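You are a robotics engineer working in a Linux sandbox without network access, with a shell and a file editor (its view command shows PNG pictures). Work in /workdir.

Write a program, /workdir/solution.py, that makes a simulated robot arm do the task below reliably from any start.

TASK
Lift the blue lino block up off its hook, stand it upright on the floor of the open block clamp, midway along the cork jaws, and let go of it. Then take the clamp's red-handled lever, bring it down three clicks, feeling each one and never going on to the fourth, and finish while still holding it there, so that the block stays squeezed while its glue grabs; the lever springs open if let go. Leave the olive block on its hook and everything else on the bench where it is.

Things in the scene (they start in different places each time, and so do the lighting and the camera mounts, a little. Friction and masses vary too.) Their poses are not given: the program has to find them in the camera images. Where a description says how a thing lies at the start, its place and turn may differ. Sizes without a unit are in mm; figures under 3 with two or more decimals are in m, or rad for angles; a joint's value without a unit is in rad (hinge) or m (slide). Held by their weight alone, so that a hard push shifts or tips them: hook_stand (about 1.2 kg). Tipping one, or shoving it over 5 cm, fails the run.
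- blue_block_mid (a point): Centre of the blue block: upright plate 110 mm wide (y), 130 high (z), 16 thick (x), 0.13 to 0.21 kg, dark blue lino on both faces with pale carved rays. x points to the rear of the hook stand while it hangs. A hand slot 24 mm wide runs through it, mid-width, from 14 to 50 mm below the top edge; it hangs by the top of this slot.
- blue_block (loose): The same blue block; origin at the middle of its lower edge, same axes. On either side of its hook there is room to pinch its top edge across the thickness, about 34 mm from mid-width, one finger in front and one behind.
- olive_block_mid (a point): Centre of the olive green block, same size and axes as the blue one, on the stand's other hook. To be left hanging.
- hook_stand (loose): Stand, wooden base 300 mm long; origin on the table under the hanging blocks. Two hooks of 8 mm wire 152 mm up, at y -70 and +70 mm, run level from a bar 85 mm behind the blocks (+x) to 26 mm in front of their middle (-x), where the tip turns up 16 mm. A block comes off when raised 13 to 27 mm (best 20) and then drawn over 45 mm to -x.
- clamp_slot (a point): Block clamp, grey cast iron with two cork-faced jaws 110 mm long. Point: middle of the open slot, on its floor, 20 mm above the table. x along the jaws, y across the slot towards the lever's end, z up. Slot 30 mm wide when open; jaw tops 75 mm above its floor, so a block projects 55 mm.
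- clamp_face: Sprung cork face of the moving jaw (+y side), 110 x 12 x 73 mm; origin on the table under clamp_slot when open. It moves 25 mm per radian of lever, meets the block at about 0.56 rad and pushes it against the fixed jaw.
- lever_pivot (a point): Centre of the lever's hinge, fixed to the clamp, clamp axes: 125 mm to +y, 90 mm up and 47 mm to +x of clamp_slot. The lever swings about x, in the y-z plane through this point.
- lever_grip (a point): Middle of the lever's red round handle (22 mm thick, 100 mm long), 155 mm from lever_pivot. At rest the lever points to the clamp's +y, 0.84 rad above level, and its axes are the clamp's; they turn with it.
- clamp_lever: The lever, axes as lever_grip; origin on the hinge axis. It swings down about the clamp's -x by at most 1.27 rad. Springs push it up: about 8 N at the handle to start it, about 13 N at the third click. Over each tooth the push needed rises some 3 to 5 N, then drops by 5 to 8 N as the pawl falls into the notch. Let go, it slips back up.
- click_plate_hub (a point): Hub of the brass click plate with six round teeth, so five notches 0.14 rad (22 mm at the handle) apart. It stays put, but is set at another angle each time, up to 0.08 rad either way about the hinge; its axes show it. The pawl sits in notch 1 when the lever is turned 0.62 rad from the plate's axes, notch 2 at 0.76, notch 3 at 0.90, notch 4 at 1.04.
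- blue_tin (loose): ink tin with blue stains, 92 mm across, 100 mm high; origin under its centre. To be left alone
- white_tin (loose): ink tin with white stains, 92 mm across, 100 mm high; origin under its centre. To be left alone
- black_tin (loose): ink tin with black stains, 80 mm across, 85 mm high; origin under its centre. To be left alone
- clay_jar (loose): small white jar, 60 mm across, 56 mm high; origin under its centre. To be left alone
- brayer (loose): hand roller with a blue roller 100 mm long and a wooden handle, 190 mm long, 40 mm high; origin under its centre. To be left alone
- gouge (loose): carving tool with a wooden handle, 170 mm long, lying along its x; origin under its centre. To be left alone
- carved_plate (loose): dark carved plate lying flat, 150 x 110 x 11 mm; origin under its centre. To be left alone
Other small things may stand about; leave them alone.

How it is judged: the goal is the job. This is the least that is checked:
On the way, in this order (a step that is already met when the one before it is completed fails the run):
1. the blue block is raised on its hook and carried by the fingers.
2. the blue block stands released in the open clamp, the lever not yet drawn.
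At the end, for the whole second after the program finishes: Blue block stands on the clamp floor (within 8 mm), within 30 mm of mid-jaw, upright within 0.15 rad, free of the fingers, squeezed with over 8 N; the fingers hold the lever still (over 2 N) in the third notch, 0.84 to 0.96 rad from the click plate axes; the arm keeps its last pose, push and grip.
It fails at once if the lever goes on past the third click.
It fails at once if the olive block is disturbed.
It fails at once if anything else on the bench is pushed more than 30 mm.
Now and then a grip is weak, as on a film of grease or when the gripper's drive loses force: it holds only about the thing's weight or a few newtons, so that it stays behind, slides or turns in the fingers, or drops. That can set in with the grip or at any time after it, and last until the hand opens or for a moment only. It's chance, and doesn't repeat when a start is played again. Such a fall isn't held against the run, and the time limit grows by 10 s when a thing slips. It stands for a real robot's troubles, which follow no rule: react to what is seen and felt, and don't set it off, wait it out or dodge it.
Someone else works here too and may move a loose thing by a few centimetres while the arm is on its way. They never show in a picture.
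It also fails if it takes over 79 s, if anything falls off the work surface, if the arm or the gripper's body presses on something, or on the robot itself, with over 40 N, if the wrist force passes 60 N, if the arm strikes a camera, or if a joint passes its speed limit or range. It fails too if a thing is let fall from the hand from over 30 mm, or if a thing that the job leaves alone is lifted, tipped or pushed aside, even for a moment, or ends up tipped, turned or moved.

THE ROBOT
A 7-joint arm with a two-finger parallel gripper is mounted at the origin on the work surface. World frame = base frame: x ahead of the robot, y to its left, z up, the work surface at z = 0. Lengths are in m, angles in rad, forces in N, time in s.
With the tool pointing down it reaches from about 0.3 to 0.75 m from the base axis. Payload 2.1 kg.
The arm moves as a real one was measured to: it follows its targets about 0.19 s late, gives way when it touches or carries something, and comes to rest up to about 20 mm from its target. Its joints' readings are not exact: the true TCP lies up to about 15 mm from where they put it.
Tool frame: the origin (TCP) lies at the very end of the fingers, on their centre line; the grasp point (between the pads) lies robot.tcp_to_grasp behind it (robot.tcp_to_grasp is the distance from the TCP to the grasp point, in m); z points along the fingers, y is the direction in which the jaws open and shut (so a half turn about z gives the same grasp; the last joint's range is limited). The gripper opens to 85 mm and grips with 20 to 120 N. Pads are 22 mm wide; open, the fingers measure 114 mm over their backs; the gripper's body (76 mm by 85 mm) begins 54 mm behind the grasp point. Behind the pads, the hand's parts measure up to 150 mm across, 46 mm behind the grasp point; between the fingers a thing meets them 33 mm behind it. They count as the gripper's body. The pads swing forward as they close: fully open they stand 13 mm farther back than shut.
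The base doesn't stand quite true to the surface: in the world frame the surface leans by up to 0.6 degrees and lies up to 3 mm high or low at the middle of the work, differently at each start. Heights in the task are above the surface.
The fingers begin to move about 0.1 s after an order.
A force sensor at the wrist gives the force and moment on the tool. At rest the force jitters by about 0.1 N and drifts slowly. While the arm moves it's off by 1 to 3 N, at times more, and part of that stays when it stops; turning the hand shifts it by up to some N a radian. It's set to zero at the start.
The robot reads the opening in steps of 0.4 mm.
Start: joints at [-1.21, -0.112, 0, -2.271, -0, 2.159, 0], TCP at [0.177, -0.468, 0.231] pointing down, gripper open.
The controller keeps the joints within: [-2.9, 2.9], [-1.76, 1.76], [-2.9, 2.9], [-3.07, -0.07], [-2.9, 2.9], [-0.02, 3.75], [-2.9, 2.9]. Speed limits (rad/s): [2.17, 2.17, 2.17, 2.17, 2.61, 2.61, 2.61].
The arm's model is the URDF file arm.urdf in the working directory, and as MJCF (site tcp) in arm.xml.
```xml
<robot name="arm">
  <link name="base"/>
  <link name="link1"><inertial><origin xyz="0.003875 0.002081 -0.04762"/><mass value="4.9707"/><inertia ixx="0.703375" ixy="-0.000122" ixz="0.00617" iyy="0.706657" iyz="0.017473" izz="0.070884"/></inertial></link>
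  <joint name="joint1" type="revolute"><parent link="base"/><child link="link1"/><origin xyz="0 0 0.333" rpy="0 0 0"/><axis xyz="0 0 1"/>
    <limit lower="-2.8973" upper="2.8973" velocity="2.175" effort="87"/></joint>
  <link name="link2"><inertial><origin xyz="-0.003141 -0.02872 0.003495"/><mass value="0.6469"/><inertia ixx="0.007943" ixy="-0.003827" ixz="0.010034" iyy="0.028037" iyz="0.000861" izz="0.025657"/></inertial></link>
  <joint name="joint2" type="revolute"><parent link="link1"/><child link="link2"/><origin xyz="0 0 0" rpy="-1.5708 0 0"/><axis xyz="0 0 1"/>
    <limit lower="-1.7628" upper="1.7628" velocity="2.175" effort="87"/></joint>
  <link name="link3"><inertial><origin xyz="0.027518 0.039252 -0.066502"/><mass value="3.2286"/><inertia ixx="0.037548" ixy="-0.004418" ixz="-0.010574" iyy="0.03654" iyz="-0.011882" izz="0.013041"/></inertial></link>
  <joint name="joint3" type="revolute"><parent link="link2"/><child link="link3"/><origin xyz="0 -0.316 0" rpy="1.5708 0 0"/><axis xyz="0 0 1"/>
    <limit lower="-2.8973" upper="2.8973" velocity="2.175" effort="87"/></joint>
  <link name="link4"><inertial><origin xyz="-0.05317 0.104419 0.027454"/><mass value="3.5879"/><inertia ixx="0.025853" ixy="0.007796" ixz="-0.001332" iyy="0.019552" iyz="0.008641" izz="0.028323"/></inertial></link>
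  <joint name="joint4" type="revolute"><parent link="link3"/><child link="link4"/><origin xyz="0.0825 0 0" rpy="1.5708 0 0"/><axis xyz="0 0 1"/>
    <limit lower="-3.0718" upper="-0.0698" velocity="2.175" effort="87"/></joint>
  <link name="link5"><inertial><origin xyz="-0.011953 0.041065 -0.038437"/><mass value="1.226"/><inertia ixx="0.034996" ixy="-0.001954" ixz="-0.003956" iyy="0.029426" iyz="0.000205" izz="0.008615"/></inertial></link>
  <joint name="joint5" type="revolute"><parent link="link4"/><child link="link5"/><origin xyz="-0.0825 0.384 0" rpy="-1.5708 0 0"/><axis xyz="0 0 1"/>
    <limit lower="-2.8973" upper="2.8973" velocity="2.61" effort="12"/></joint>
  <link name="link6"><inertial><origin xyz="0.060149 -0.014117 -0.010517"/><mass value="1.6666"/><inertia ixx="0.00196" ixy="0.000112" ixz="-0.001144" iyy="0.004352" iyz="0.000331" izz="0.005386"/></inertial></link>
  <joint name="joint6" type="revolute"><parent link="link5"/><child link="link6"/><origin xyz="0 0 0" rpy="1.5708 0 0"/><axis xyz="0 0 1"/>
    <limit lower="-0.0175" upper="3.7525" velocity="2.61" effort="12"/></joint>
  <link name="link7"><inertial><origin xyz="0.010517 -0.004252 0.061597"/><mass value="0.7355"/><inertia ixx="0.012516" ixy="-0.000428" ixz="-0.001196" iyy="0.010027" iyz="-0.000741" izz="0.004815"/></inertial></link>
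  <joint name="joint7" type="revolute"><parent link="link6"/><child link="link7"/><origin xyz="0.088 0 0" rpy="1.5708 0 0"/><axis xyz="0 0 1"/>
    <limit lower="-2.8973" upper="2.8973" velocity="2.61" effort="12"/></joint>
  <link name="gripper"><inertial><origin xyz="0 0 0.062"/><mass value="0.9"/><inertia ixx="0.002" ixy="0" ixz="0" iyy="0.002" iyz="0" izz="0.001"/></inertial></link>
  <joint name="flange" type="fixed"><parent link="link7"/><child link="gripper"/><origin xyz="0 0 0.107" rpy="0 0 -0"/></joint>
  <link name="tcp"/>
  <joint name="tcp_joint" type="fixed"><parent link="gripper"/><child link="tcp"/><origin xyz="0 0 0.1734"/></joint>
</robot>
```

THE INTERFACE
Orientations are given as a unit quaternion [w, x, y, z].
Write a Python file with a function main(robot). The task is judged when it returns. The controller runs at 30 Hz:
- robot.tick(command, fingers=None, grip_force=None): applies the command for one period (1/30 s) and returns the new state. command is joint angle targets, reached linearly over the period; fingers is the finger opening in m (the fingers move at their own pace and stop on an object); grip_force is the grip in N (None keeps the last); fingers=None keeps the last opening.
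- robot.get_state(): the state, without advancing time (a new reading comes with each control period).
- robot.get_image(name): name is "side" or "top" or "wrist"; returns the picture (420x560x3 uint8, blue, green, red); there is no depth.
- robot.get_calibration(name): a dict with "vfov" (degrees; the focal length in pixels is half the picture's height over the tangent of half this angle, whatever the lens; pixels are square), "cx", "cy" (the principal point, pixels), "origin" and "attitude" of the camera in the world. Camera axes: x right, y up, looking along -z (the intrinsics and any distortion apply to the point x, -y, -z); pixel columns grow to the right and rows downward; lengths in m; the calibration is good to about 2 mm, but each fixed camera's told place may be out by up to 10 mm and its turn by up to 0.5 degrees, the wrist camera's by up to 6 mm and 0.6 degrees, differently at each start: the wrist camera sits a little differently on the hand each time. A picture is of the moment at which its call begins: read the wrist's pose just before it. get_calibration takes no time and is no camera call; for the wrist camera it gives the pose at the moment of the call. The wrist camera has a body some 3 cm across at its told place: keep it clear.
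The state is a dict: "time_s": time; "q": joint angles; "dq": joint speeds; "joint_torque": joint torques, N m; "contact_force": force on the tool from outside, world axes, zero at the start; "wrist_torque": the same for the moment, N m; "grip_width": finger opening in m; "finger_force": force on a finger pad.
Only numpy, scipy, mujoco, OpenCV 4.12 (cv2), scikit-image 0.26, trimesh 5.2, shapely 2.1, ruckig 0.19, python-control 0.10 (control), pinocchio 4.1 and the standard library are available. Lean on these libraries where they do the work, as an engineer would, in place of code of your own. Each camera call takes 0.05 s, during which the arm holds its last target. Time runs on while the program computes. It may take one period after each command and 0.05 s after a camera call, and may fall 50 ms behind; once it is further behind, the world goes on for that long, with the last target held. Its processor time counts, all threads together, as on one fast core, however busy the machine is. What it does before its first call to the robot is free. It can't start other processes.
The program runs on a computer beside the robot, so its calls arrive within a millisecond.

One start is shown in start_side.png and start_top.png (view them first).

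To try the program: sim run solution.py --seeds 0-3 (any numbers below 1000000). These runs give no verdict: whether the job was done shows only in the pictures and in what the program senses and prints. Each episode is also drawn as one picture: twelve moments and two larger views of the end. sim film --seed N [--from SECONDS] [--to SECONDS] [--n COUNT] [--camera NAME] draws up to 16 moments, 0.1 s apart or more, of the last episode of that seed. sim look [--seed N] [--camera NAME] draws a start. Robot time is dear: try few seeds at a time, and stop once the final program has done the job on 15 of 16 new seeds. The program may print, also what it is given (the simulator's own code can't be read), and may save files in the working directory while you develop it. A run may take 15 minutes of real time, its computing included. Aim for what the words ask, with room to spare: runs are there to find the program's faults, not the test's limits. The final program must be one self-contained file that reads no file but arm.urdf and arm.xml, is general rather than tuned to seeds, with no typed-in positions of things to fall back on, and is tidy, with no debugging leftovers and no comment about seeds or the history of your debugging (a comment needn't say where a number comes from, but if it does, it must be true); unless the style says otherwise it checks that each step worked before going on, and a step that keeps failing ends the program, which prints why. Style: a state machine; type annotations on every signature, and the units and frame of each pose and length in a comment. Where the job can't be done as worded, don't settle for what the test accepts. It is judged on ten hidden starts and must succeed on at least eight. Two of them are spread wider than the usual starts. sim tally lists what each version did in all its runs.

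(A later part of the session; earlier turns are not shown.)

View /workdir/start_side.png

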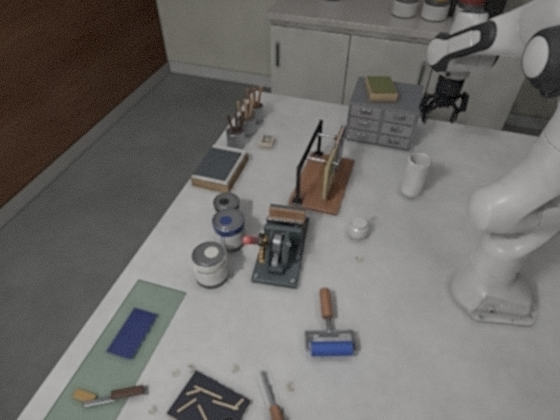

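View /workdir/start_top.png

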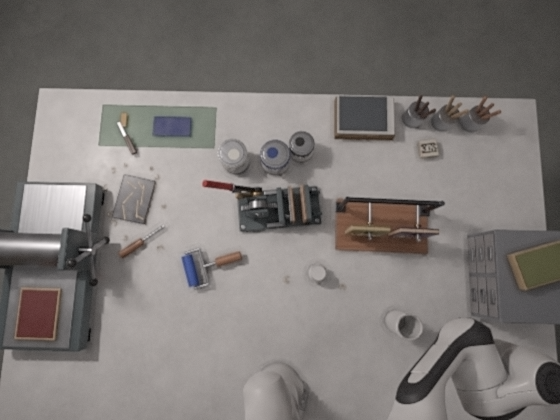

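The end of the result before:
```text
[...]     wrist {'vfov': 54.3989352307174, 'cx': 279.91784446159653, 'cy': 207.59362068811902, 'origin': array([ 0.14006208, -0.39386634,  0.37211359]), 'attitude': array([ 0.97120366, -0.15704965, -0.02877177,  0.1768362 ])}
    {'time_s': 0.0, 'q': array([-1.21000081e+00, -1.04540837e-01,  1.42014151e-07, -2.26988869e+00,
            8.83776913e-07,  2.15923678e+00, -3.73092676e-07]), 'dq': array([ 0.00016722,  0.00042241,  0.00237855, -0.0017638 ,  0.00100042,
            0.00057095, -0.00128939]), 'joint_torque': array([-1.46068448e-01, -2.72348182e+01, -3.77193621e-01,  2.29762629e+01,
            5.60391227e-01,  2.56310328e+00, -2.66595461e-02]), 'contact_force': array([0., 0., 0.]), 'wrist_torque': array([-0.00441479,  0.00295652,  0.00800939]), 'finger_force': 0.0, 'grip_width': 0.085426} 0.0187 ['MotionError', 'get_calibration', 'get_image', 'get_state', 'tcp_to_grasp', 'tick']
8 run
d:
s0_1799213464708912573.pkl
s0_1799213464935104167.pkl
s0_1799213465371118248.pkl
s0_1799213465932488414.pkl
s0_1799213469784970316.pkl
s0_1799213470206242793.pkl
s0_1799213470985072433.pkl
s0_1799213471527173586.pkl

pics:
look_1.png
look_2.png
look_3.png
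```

```bash
cd /workdir; cat > common.py <<'E'
import numpy as np, cv2, pickle, glob, mujoco
from scipy.spatial.transform import Rotation as Rot
M=mujoco.MjModel.from_xml_path('arm.xml'); D=mujoco.MjData(M)
def fk(q):
    D.qpos[:]=q; mujoco.mj_kinematics(M,D); return D.site_xpos[0].copy(), D.site_xmat[0].reshape(3,3).copy()
def cam(c):
    R=Rot.from_quat(c['attitude'],scalar_first=True).as_matrix()@np.diag([1,-1,-1])
    return np.array(c['origin']),R,210/np.tan(np.radians(c['vfov'])/2),np.array([c['cx'],c['cy']])
def proj(c,P):
    o,R,f,pp=cam(c); X=(np.asarray(P)-o)@R; return X[...,:2]/X[...,2:]*f+pp
def back(c,uv,z):
    o,R,f,pp=cam(c); d=R@np.r_[(np.array(uv)-pp)/f,1]; return o+d*(z-o[2])/d[2]
def ortho(c,img,z,x0,x1,y0,y1,res):
    xs=np.arange(x1,x0,-res); ys=np.arange(y1,y0,-res)
    X,Y=np.meshgrid(xs,ys,indexing='ij'); uv=proj(c,np.stack([X,Y,X*0+z],-1)).astype(np.float32)
    return cv2.remap(img,uv[...,0],uv[...,1],cv2.INTER_CUBIC)
E
cat > v.py <<'E'
from common import *
L=[pickle.load(open(f,'rb')) for f in sorted(glob.glob('d/s0*'))]
ims=[ortho(*o['top'],0.09,0.3,0.75,-0.45,0.35,0.001) for o in L]
cv2.imwrite('pics/a.png',np.vstack([np.hstack(ims[i:i+2]) for i in range(0,8,2)]))
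ims=[cv2.resize(o['side'][1][80:330,170:400],None,fx=2,fy=2,interpolation=cv2.INTER_CUBIC) for o in L]
cv2.imwrite('pics/b.png',np.vstack([np.hstack(ims[i:i+4]) for i in range(0,8,4)]))
o=L[0]; p,R=fk(o['s']['q']); c=cam(o['wrist'][0]); print(p,R); print(R.T@(c[0]-p), R.T@c[1])
ims=[o['wrist'][1] for o in L]
cv2.imwrite('pics/c.png',np.vstack([np.hstack(ims[i:i+4]) for i in range(0,8,4)]))
E
python v.py
```

View /workdir/pics/a.png

View /workdir/pics/b.png

View /workdir/pics/c.png

```text
[ 0.17640178 -0.46750552  0.22820333] [[ 3.53017662e-01 -9.35614189e-01 -2.14919014e-03]
 [-9.35596746e-01 -3.53024204e-01  5.71315964e-03]
 [-6.10402936e-03 -6.07095667e-06 -9.99981370e-01]]
[-0.08261772  0.00800095 -0.14340522] [[ 5.31059093e-04  9.47073275e-01  3.21017025e-01]
 [-9.99999801e-01  6.11992751e-04 -1.51216251e-04]
 [-3.39672962e-04 -3.21016881e-01  9.47073411e-01]]
```

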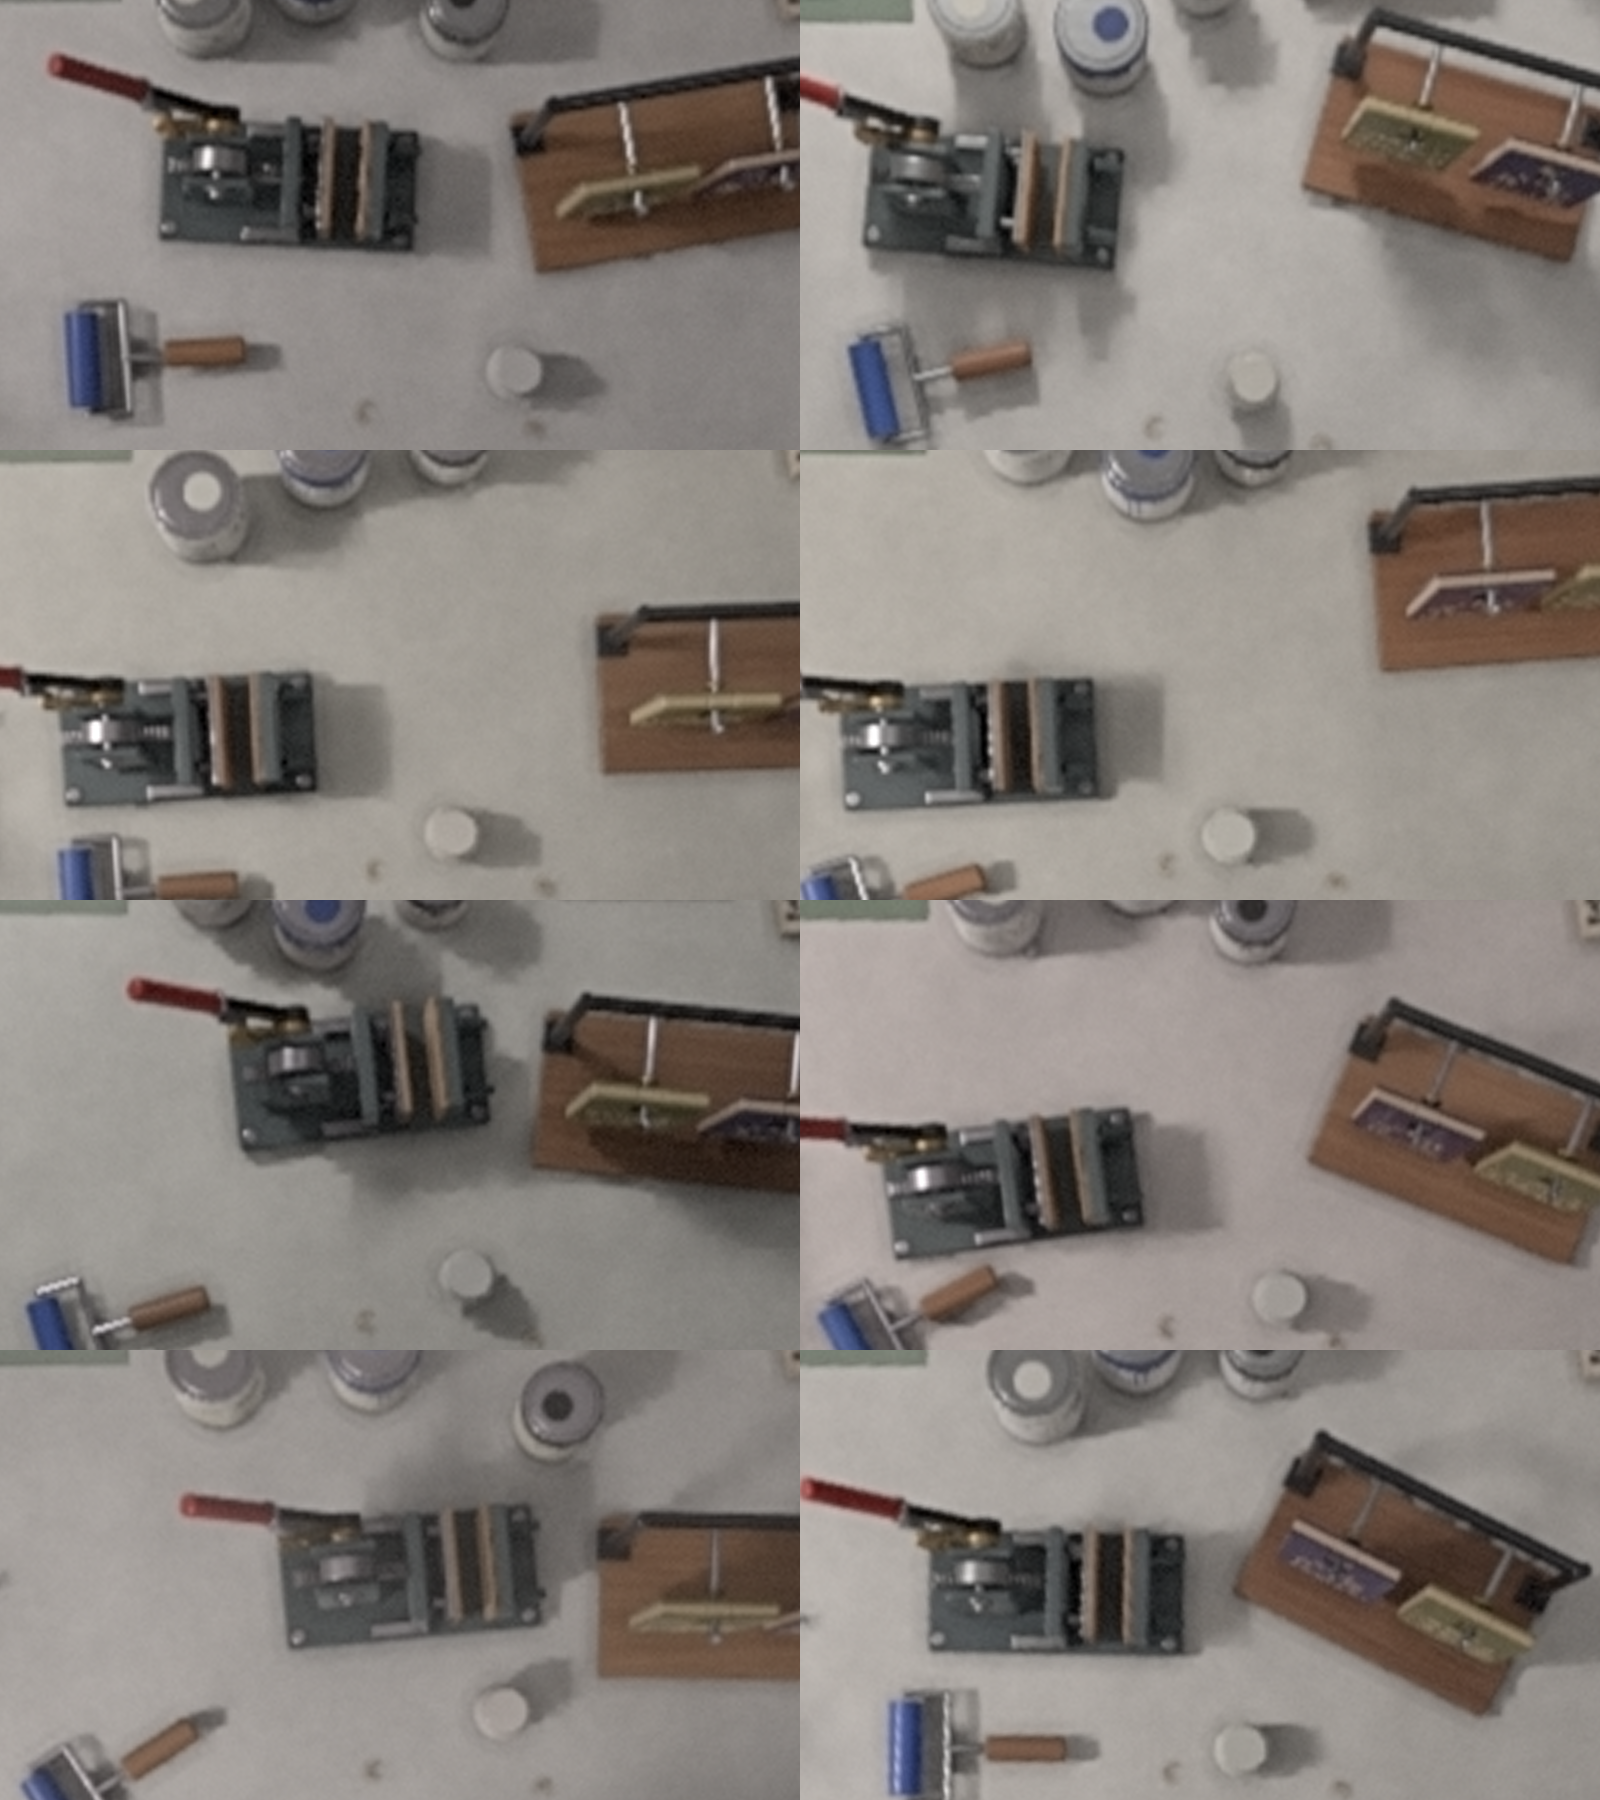

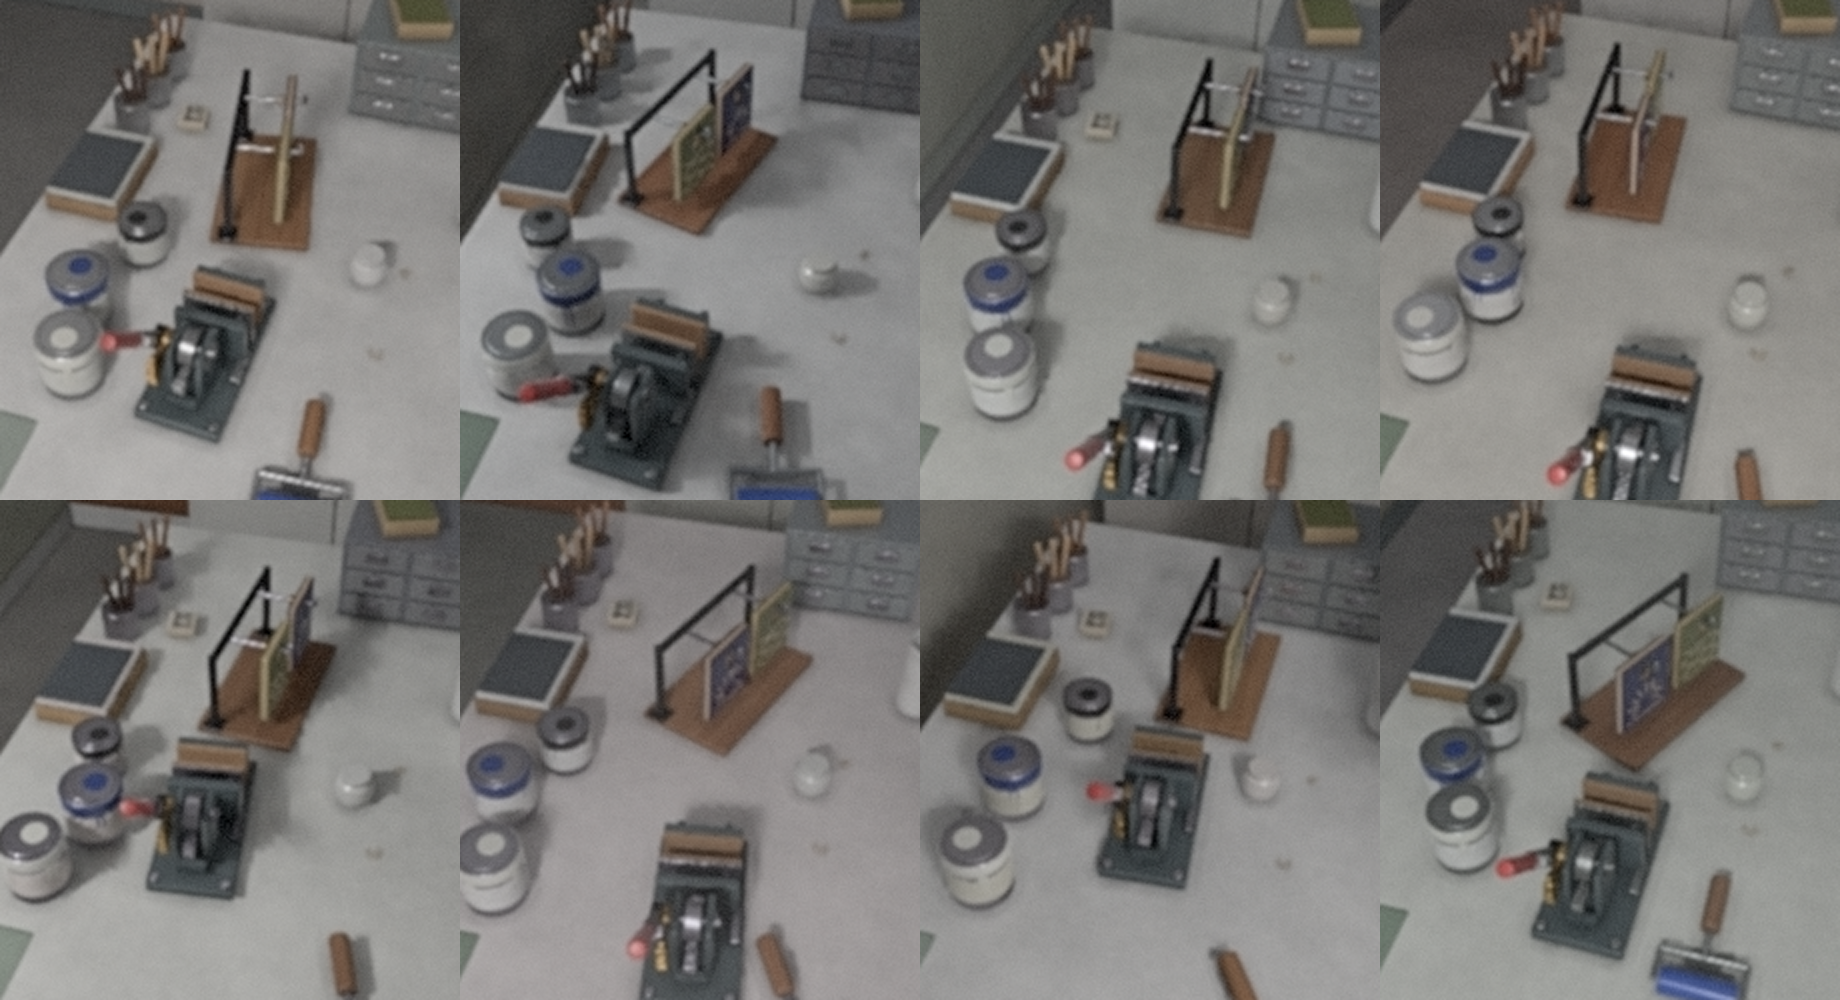

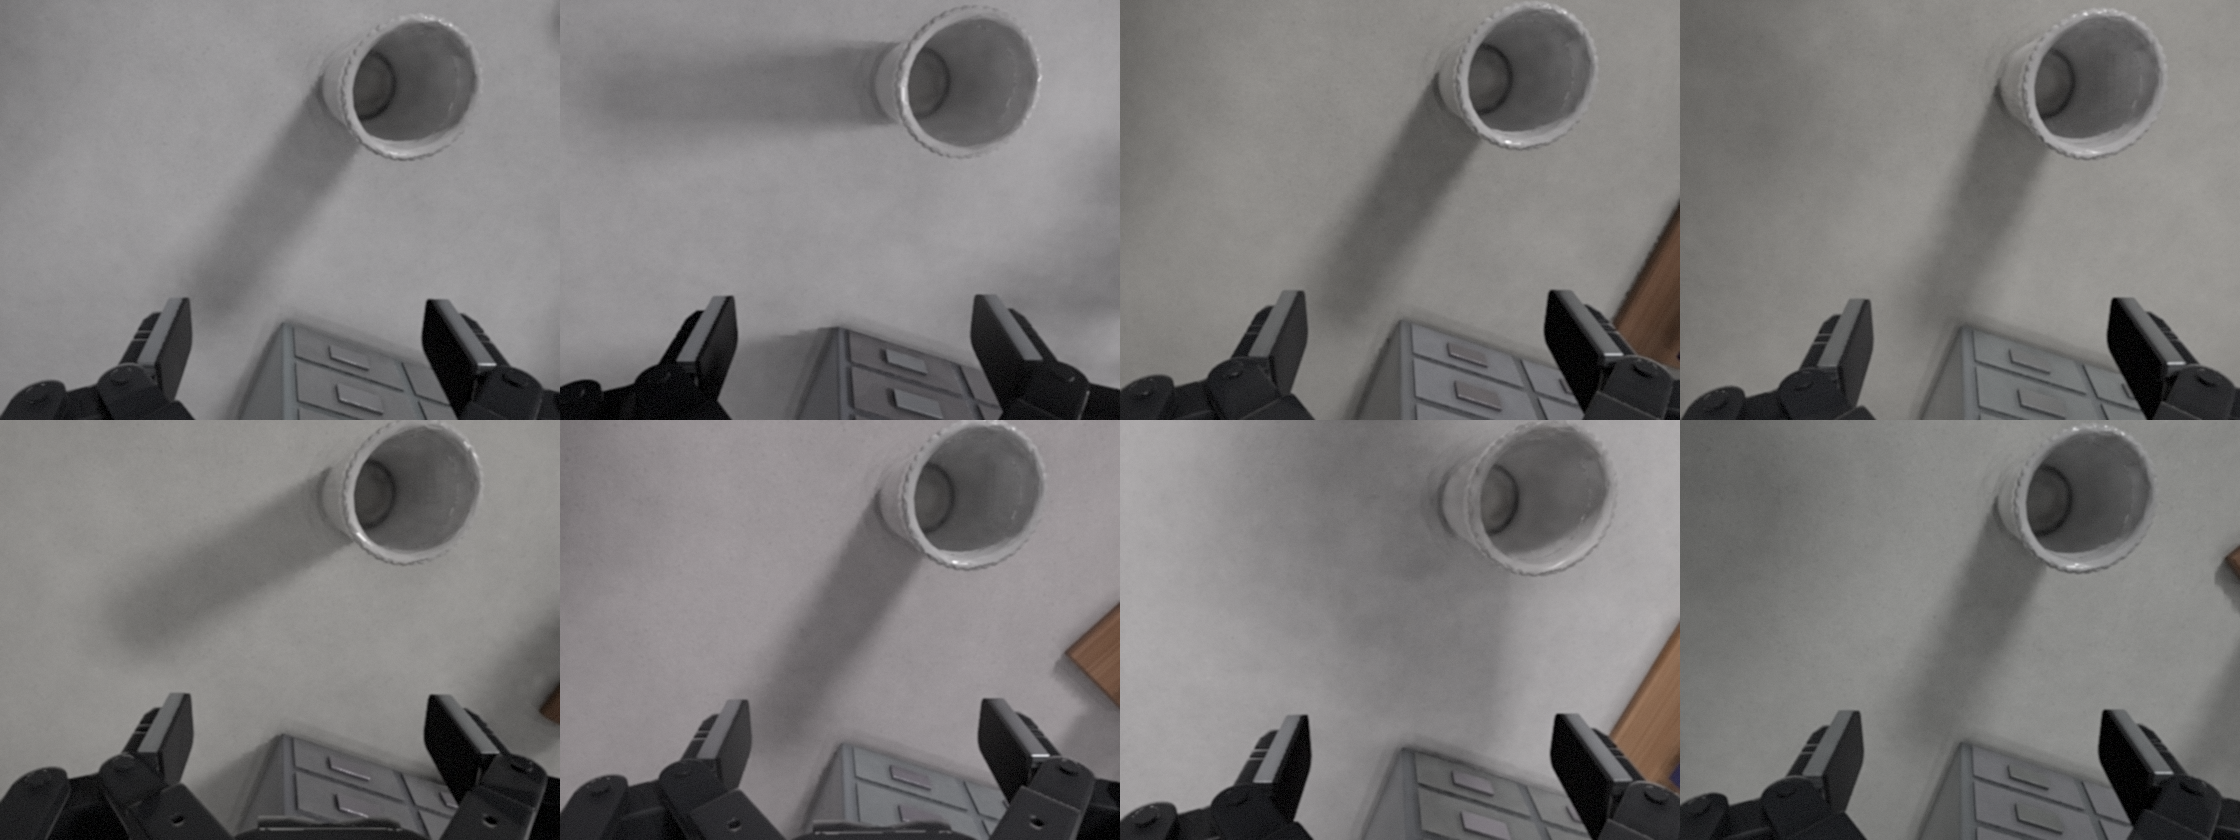

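```bash
cd /workdir; cat > probelib.py <<'E'
import numpy as np, cv2, pickle, time, mujoco
from scipy.spatial.transform import Rotation as Rot
M=mujoco.MjModel.from_xml_path('arm.xml'); D=mujoco.MjData(M)
def fk(q):
    D.qpos[:]=q; mujoco.mj_kinematics(M,D); return D.site_xpos[0].copy(), D.site_xmat[0].reshape(3,3).copy()
def ik(p,R,q):
    q=q.copy(); J=np.zeros((6,7))
    for i in range(30):
        pp,RR=fk(q); mujoco.mj_comPos(M,D); mujoco.mj_jacSite(M,D,J[:3],J[3:],0)
        e=np.r_[p-pp,Rot.from_matrix(R@RR.T).as_rotvec()]
        if np.linalg.norm(e)<1e-5: break
        q+=J.T@np.linalg.solve(J@J.T+1e-4*np.eye(6),e)
    return q
def down(yaw): return Rot.from_euler('z',yaw).as_matrix()@np.diag([1.,-1,-1])
class A:
    def __init__(s,r):
        s.r=r; s.s=r.get_state(); s.q=s.s['q'].copy(); s.p,s.R=fk(s.q); s.log=[]; s.ims=[]
    def tick(s,**k):
        s.s=s.r.tick(s.q,**k); s.log.append((s.q.copy(),s.s))
    def wait(s,T,**k):
        for i in range(int(T*30)): s.tick(**k)
    def move(s,p,R,T,**k):
        p=np.array(p,float); p0,R0=s.p,s.R; rv=Rot.from_matrix(R@R0.T).as_rotvec(); n=int(T*30)
        for i in range(1,n+1):
            u=i/n; u=u**3*(10-15*u+6*u*u); s.p=p0+u*(p-p0); s.R=Rot.from_rotvec(rv*u).as_matrix()@R0
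            s.q=ik(s.p,s.R,s.q); s.tick(**k)
    def snap(s,n='wrist'):
        st=s.r.get_state(); c=s.r.get_calibration(n); s.ims.append((n,st,c,s.r.get_image(n)))
        p,R=fk(st['q']); print(len(s.ims)-1,round(st['time_s'],2),'err',np.round((p-s.p)*1e3,1),np.round(Rot.from_matrix(R@s.R.T).as_rotvec(),3),np.round(st['contact_force'],1),st['grip_width'])
    def save(s,f): pickle.dump((s.log,s.ims),open(f,'wb'))
E
cat probelib.py > probe1.py; cat >> probe1.py <<'E'
def main(robot):
    a=A(robot); a.snap()
    for w in (0.06,0.045,0.03,0.016,0.0): a.wait(0.6,fingers=w); a.snap()
    y=0.16-np.pi/2
    a.move([0.2,-0.46,0.32],a.R,0.8,fingers=0.06)
    a.move([0.565,-0.345,0.30],down(y),2.0); a.wait(0.8); a.snap()
    a.move([0.565,-0.345,0.22],down(y),1.0); a.wait(0.8); a.snap()
    a.move([0.50,-0.345,0.25],down(y),1.0); a.wait(0.8); a.snap()
    a.move([0.52,-0.32,0.28],down(0.16),1.5); a.wait(0.8); a.snap()
    a.move([0.54,-0.05,0.30],down(0),1.5); a.wait(0.8); a.snap()
    a.move([0.57,0.0,0.25],down(0),1.0); a.wait(0.8); a.snap()
    a.move([0.56,0.0,0.17],down(0),1.0); a.wait(0.8); a.snap()
    a.move([0.56,0.0,0.33],down(0),1.0)
    a.move([0.60,0.15,0.33],down(0),1.0); a.wait(0.8); a.snap()
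    a.move([0.52,0.15,0.25],Rot.from_euler('y',-0.4).as_matrix()@down(0),1.5); a.wait(0.8); a.snap()
    a.move([0.60,0.15,0.33],down(-np.pi/2),1.5); a.wait(0.8); a.snap()
    a.move([0.61,0.18,0.29],Rot.from_euler('x',0.7).as_matrix()@down(-np.pi/2),1.5); a.wait(0.8); a.snap(); a.snap('side'); a.snap('top')
    a.save('d/p1.pkl')
E
sim run probe1.py --seeds 0
cat > v.py <<'E'
from common import *
log,ims=pickle.load(open('d/p1.pkl','rb'))
I=[i[3] for i in ims]
cv2.imwrite('pics/a.png',np.vstack([np.hstack(I[i:i+3]) for i in range(0,6,3)]))
cv2.imwrite('pics/b.png',np.vstack([np.hstack(I[i:i+3]) for i in range(6,18,3)]))
E
python v.py; python -c "import matplotlib"
```

View /workdir/pics/a.png

View /workdir/pics/b.png

```text
seed 0: ran (30.35 s)
  peaks (forces smoothed over 0.04 s; joint_speed as a share of its limit): {'wrist_N': 1.81, 'joint_speed': 0.83}
  printed:
    0 0.0 err [0. 0. 0.] [0. 0. 0.] [0. 0. 0.] 0.085426
    1 0.65 err [-0.2  0.6 -3. ] [0.006 0.002 0.   ] [-0.1 -0.1 -0.1] 0.06001
    2 1.3 err [-0.2  0.6 -3. ] [ 0.006  0.002 -0.   ] [ 0.1 -0.2 -0.1] 0.044831
    3 1.95 err [-0.2  0.6 -3. ] [ 0.006  0.002 -0.   ] [ 0.2  0.  -0.1] 0.030005
    4 2.6 err [-0.2  0.6 -3. ] [0.006 0.002 0.   ] [ 0.1  0.1 -0.2] 0.015885
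    5 3.25 err [-0.2  0.6 -3. ] [0.006 0.002 0.   ] [ 0.2 -0.  -0.2] 0.0
    6 6.9 err [ 0.6 -1.5 -5.8] [ 0.002 -0.016  0.018] [ 1.1 -0.3  0.1] 0.06001
    7 8.75 err [ 1.4  1.4 -4.4] [0.024 0.01  0.018] [ 1.3 -0.4  0.1] 0.06001
    8 10.6 err [ 3.5 -2.9 -5.3] [ 0.003  0.025 -0.008] [ 1.9 -0.5 -0. ] 0.06001
    9 12.95 err [  6.2  -1.6 -10.4] [ 0.001 -0.011 -0.015] [-9.6 -5.  -0.4] 0.06001
    10 15.3 err [ 9.4 -1.4 -4.2] [ 0.002 -0.008  0.026] [-9.1 -4.3 -0.3] 0.06001
    11 17.15 err [-6.2 -0.3 -4.7] [0.015 0.02  0.015] [-9.2 -4.1 -0. ] 0.06001
    12 19.0 err [-1.9  1.7 -2. ] [0.022 0.021 0.016] [-9.2 -4.3  0.3] 0.06001
    13 21.85 err [ 1.3  1.1 -5.8] [ 0.013 -0.01   0.017] [-8.9 -3.9 -0.2] 0.06001
    14 24.2 err [ 1.3  2.9 -5.7] [ 0.003  0.028 -0.007] [-8.  -3.8 -2.9] 0.06001
    15 26.55 err [-0.1  1.1 -6.3] [ 0.012 -0.004  0.02 ] [ 2.5 -1.3 -0.5] 0.06001
    16 28.9 err [-1.2 -3.9 -4.7] [-0.021  0.02   0.007] [ 3.  -2.2  4.5] 0.06001
    17 28.95 err [-1.2 -3.9 -4.7] [-0.021  0.02   0.007] [ 3.1 -2.1  4.4] 0.06001
    18 29.0 err [-1.2 -3.9 -4.7] [-0.021  0.02   0.007] [ 3.1 -2.1  4.5] 0.06001
seed 0 drawn, picture: /workdir/pics/film_9_0.png
1 run
```

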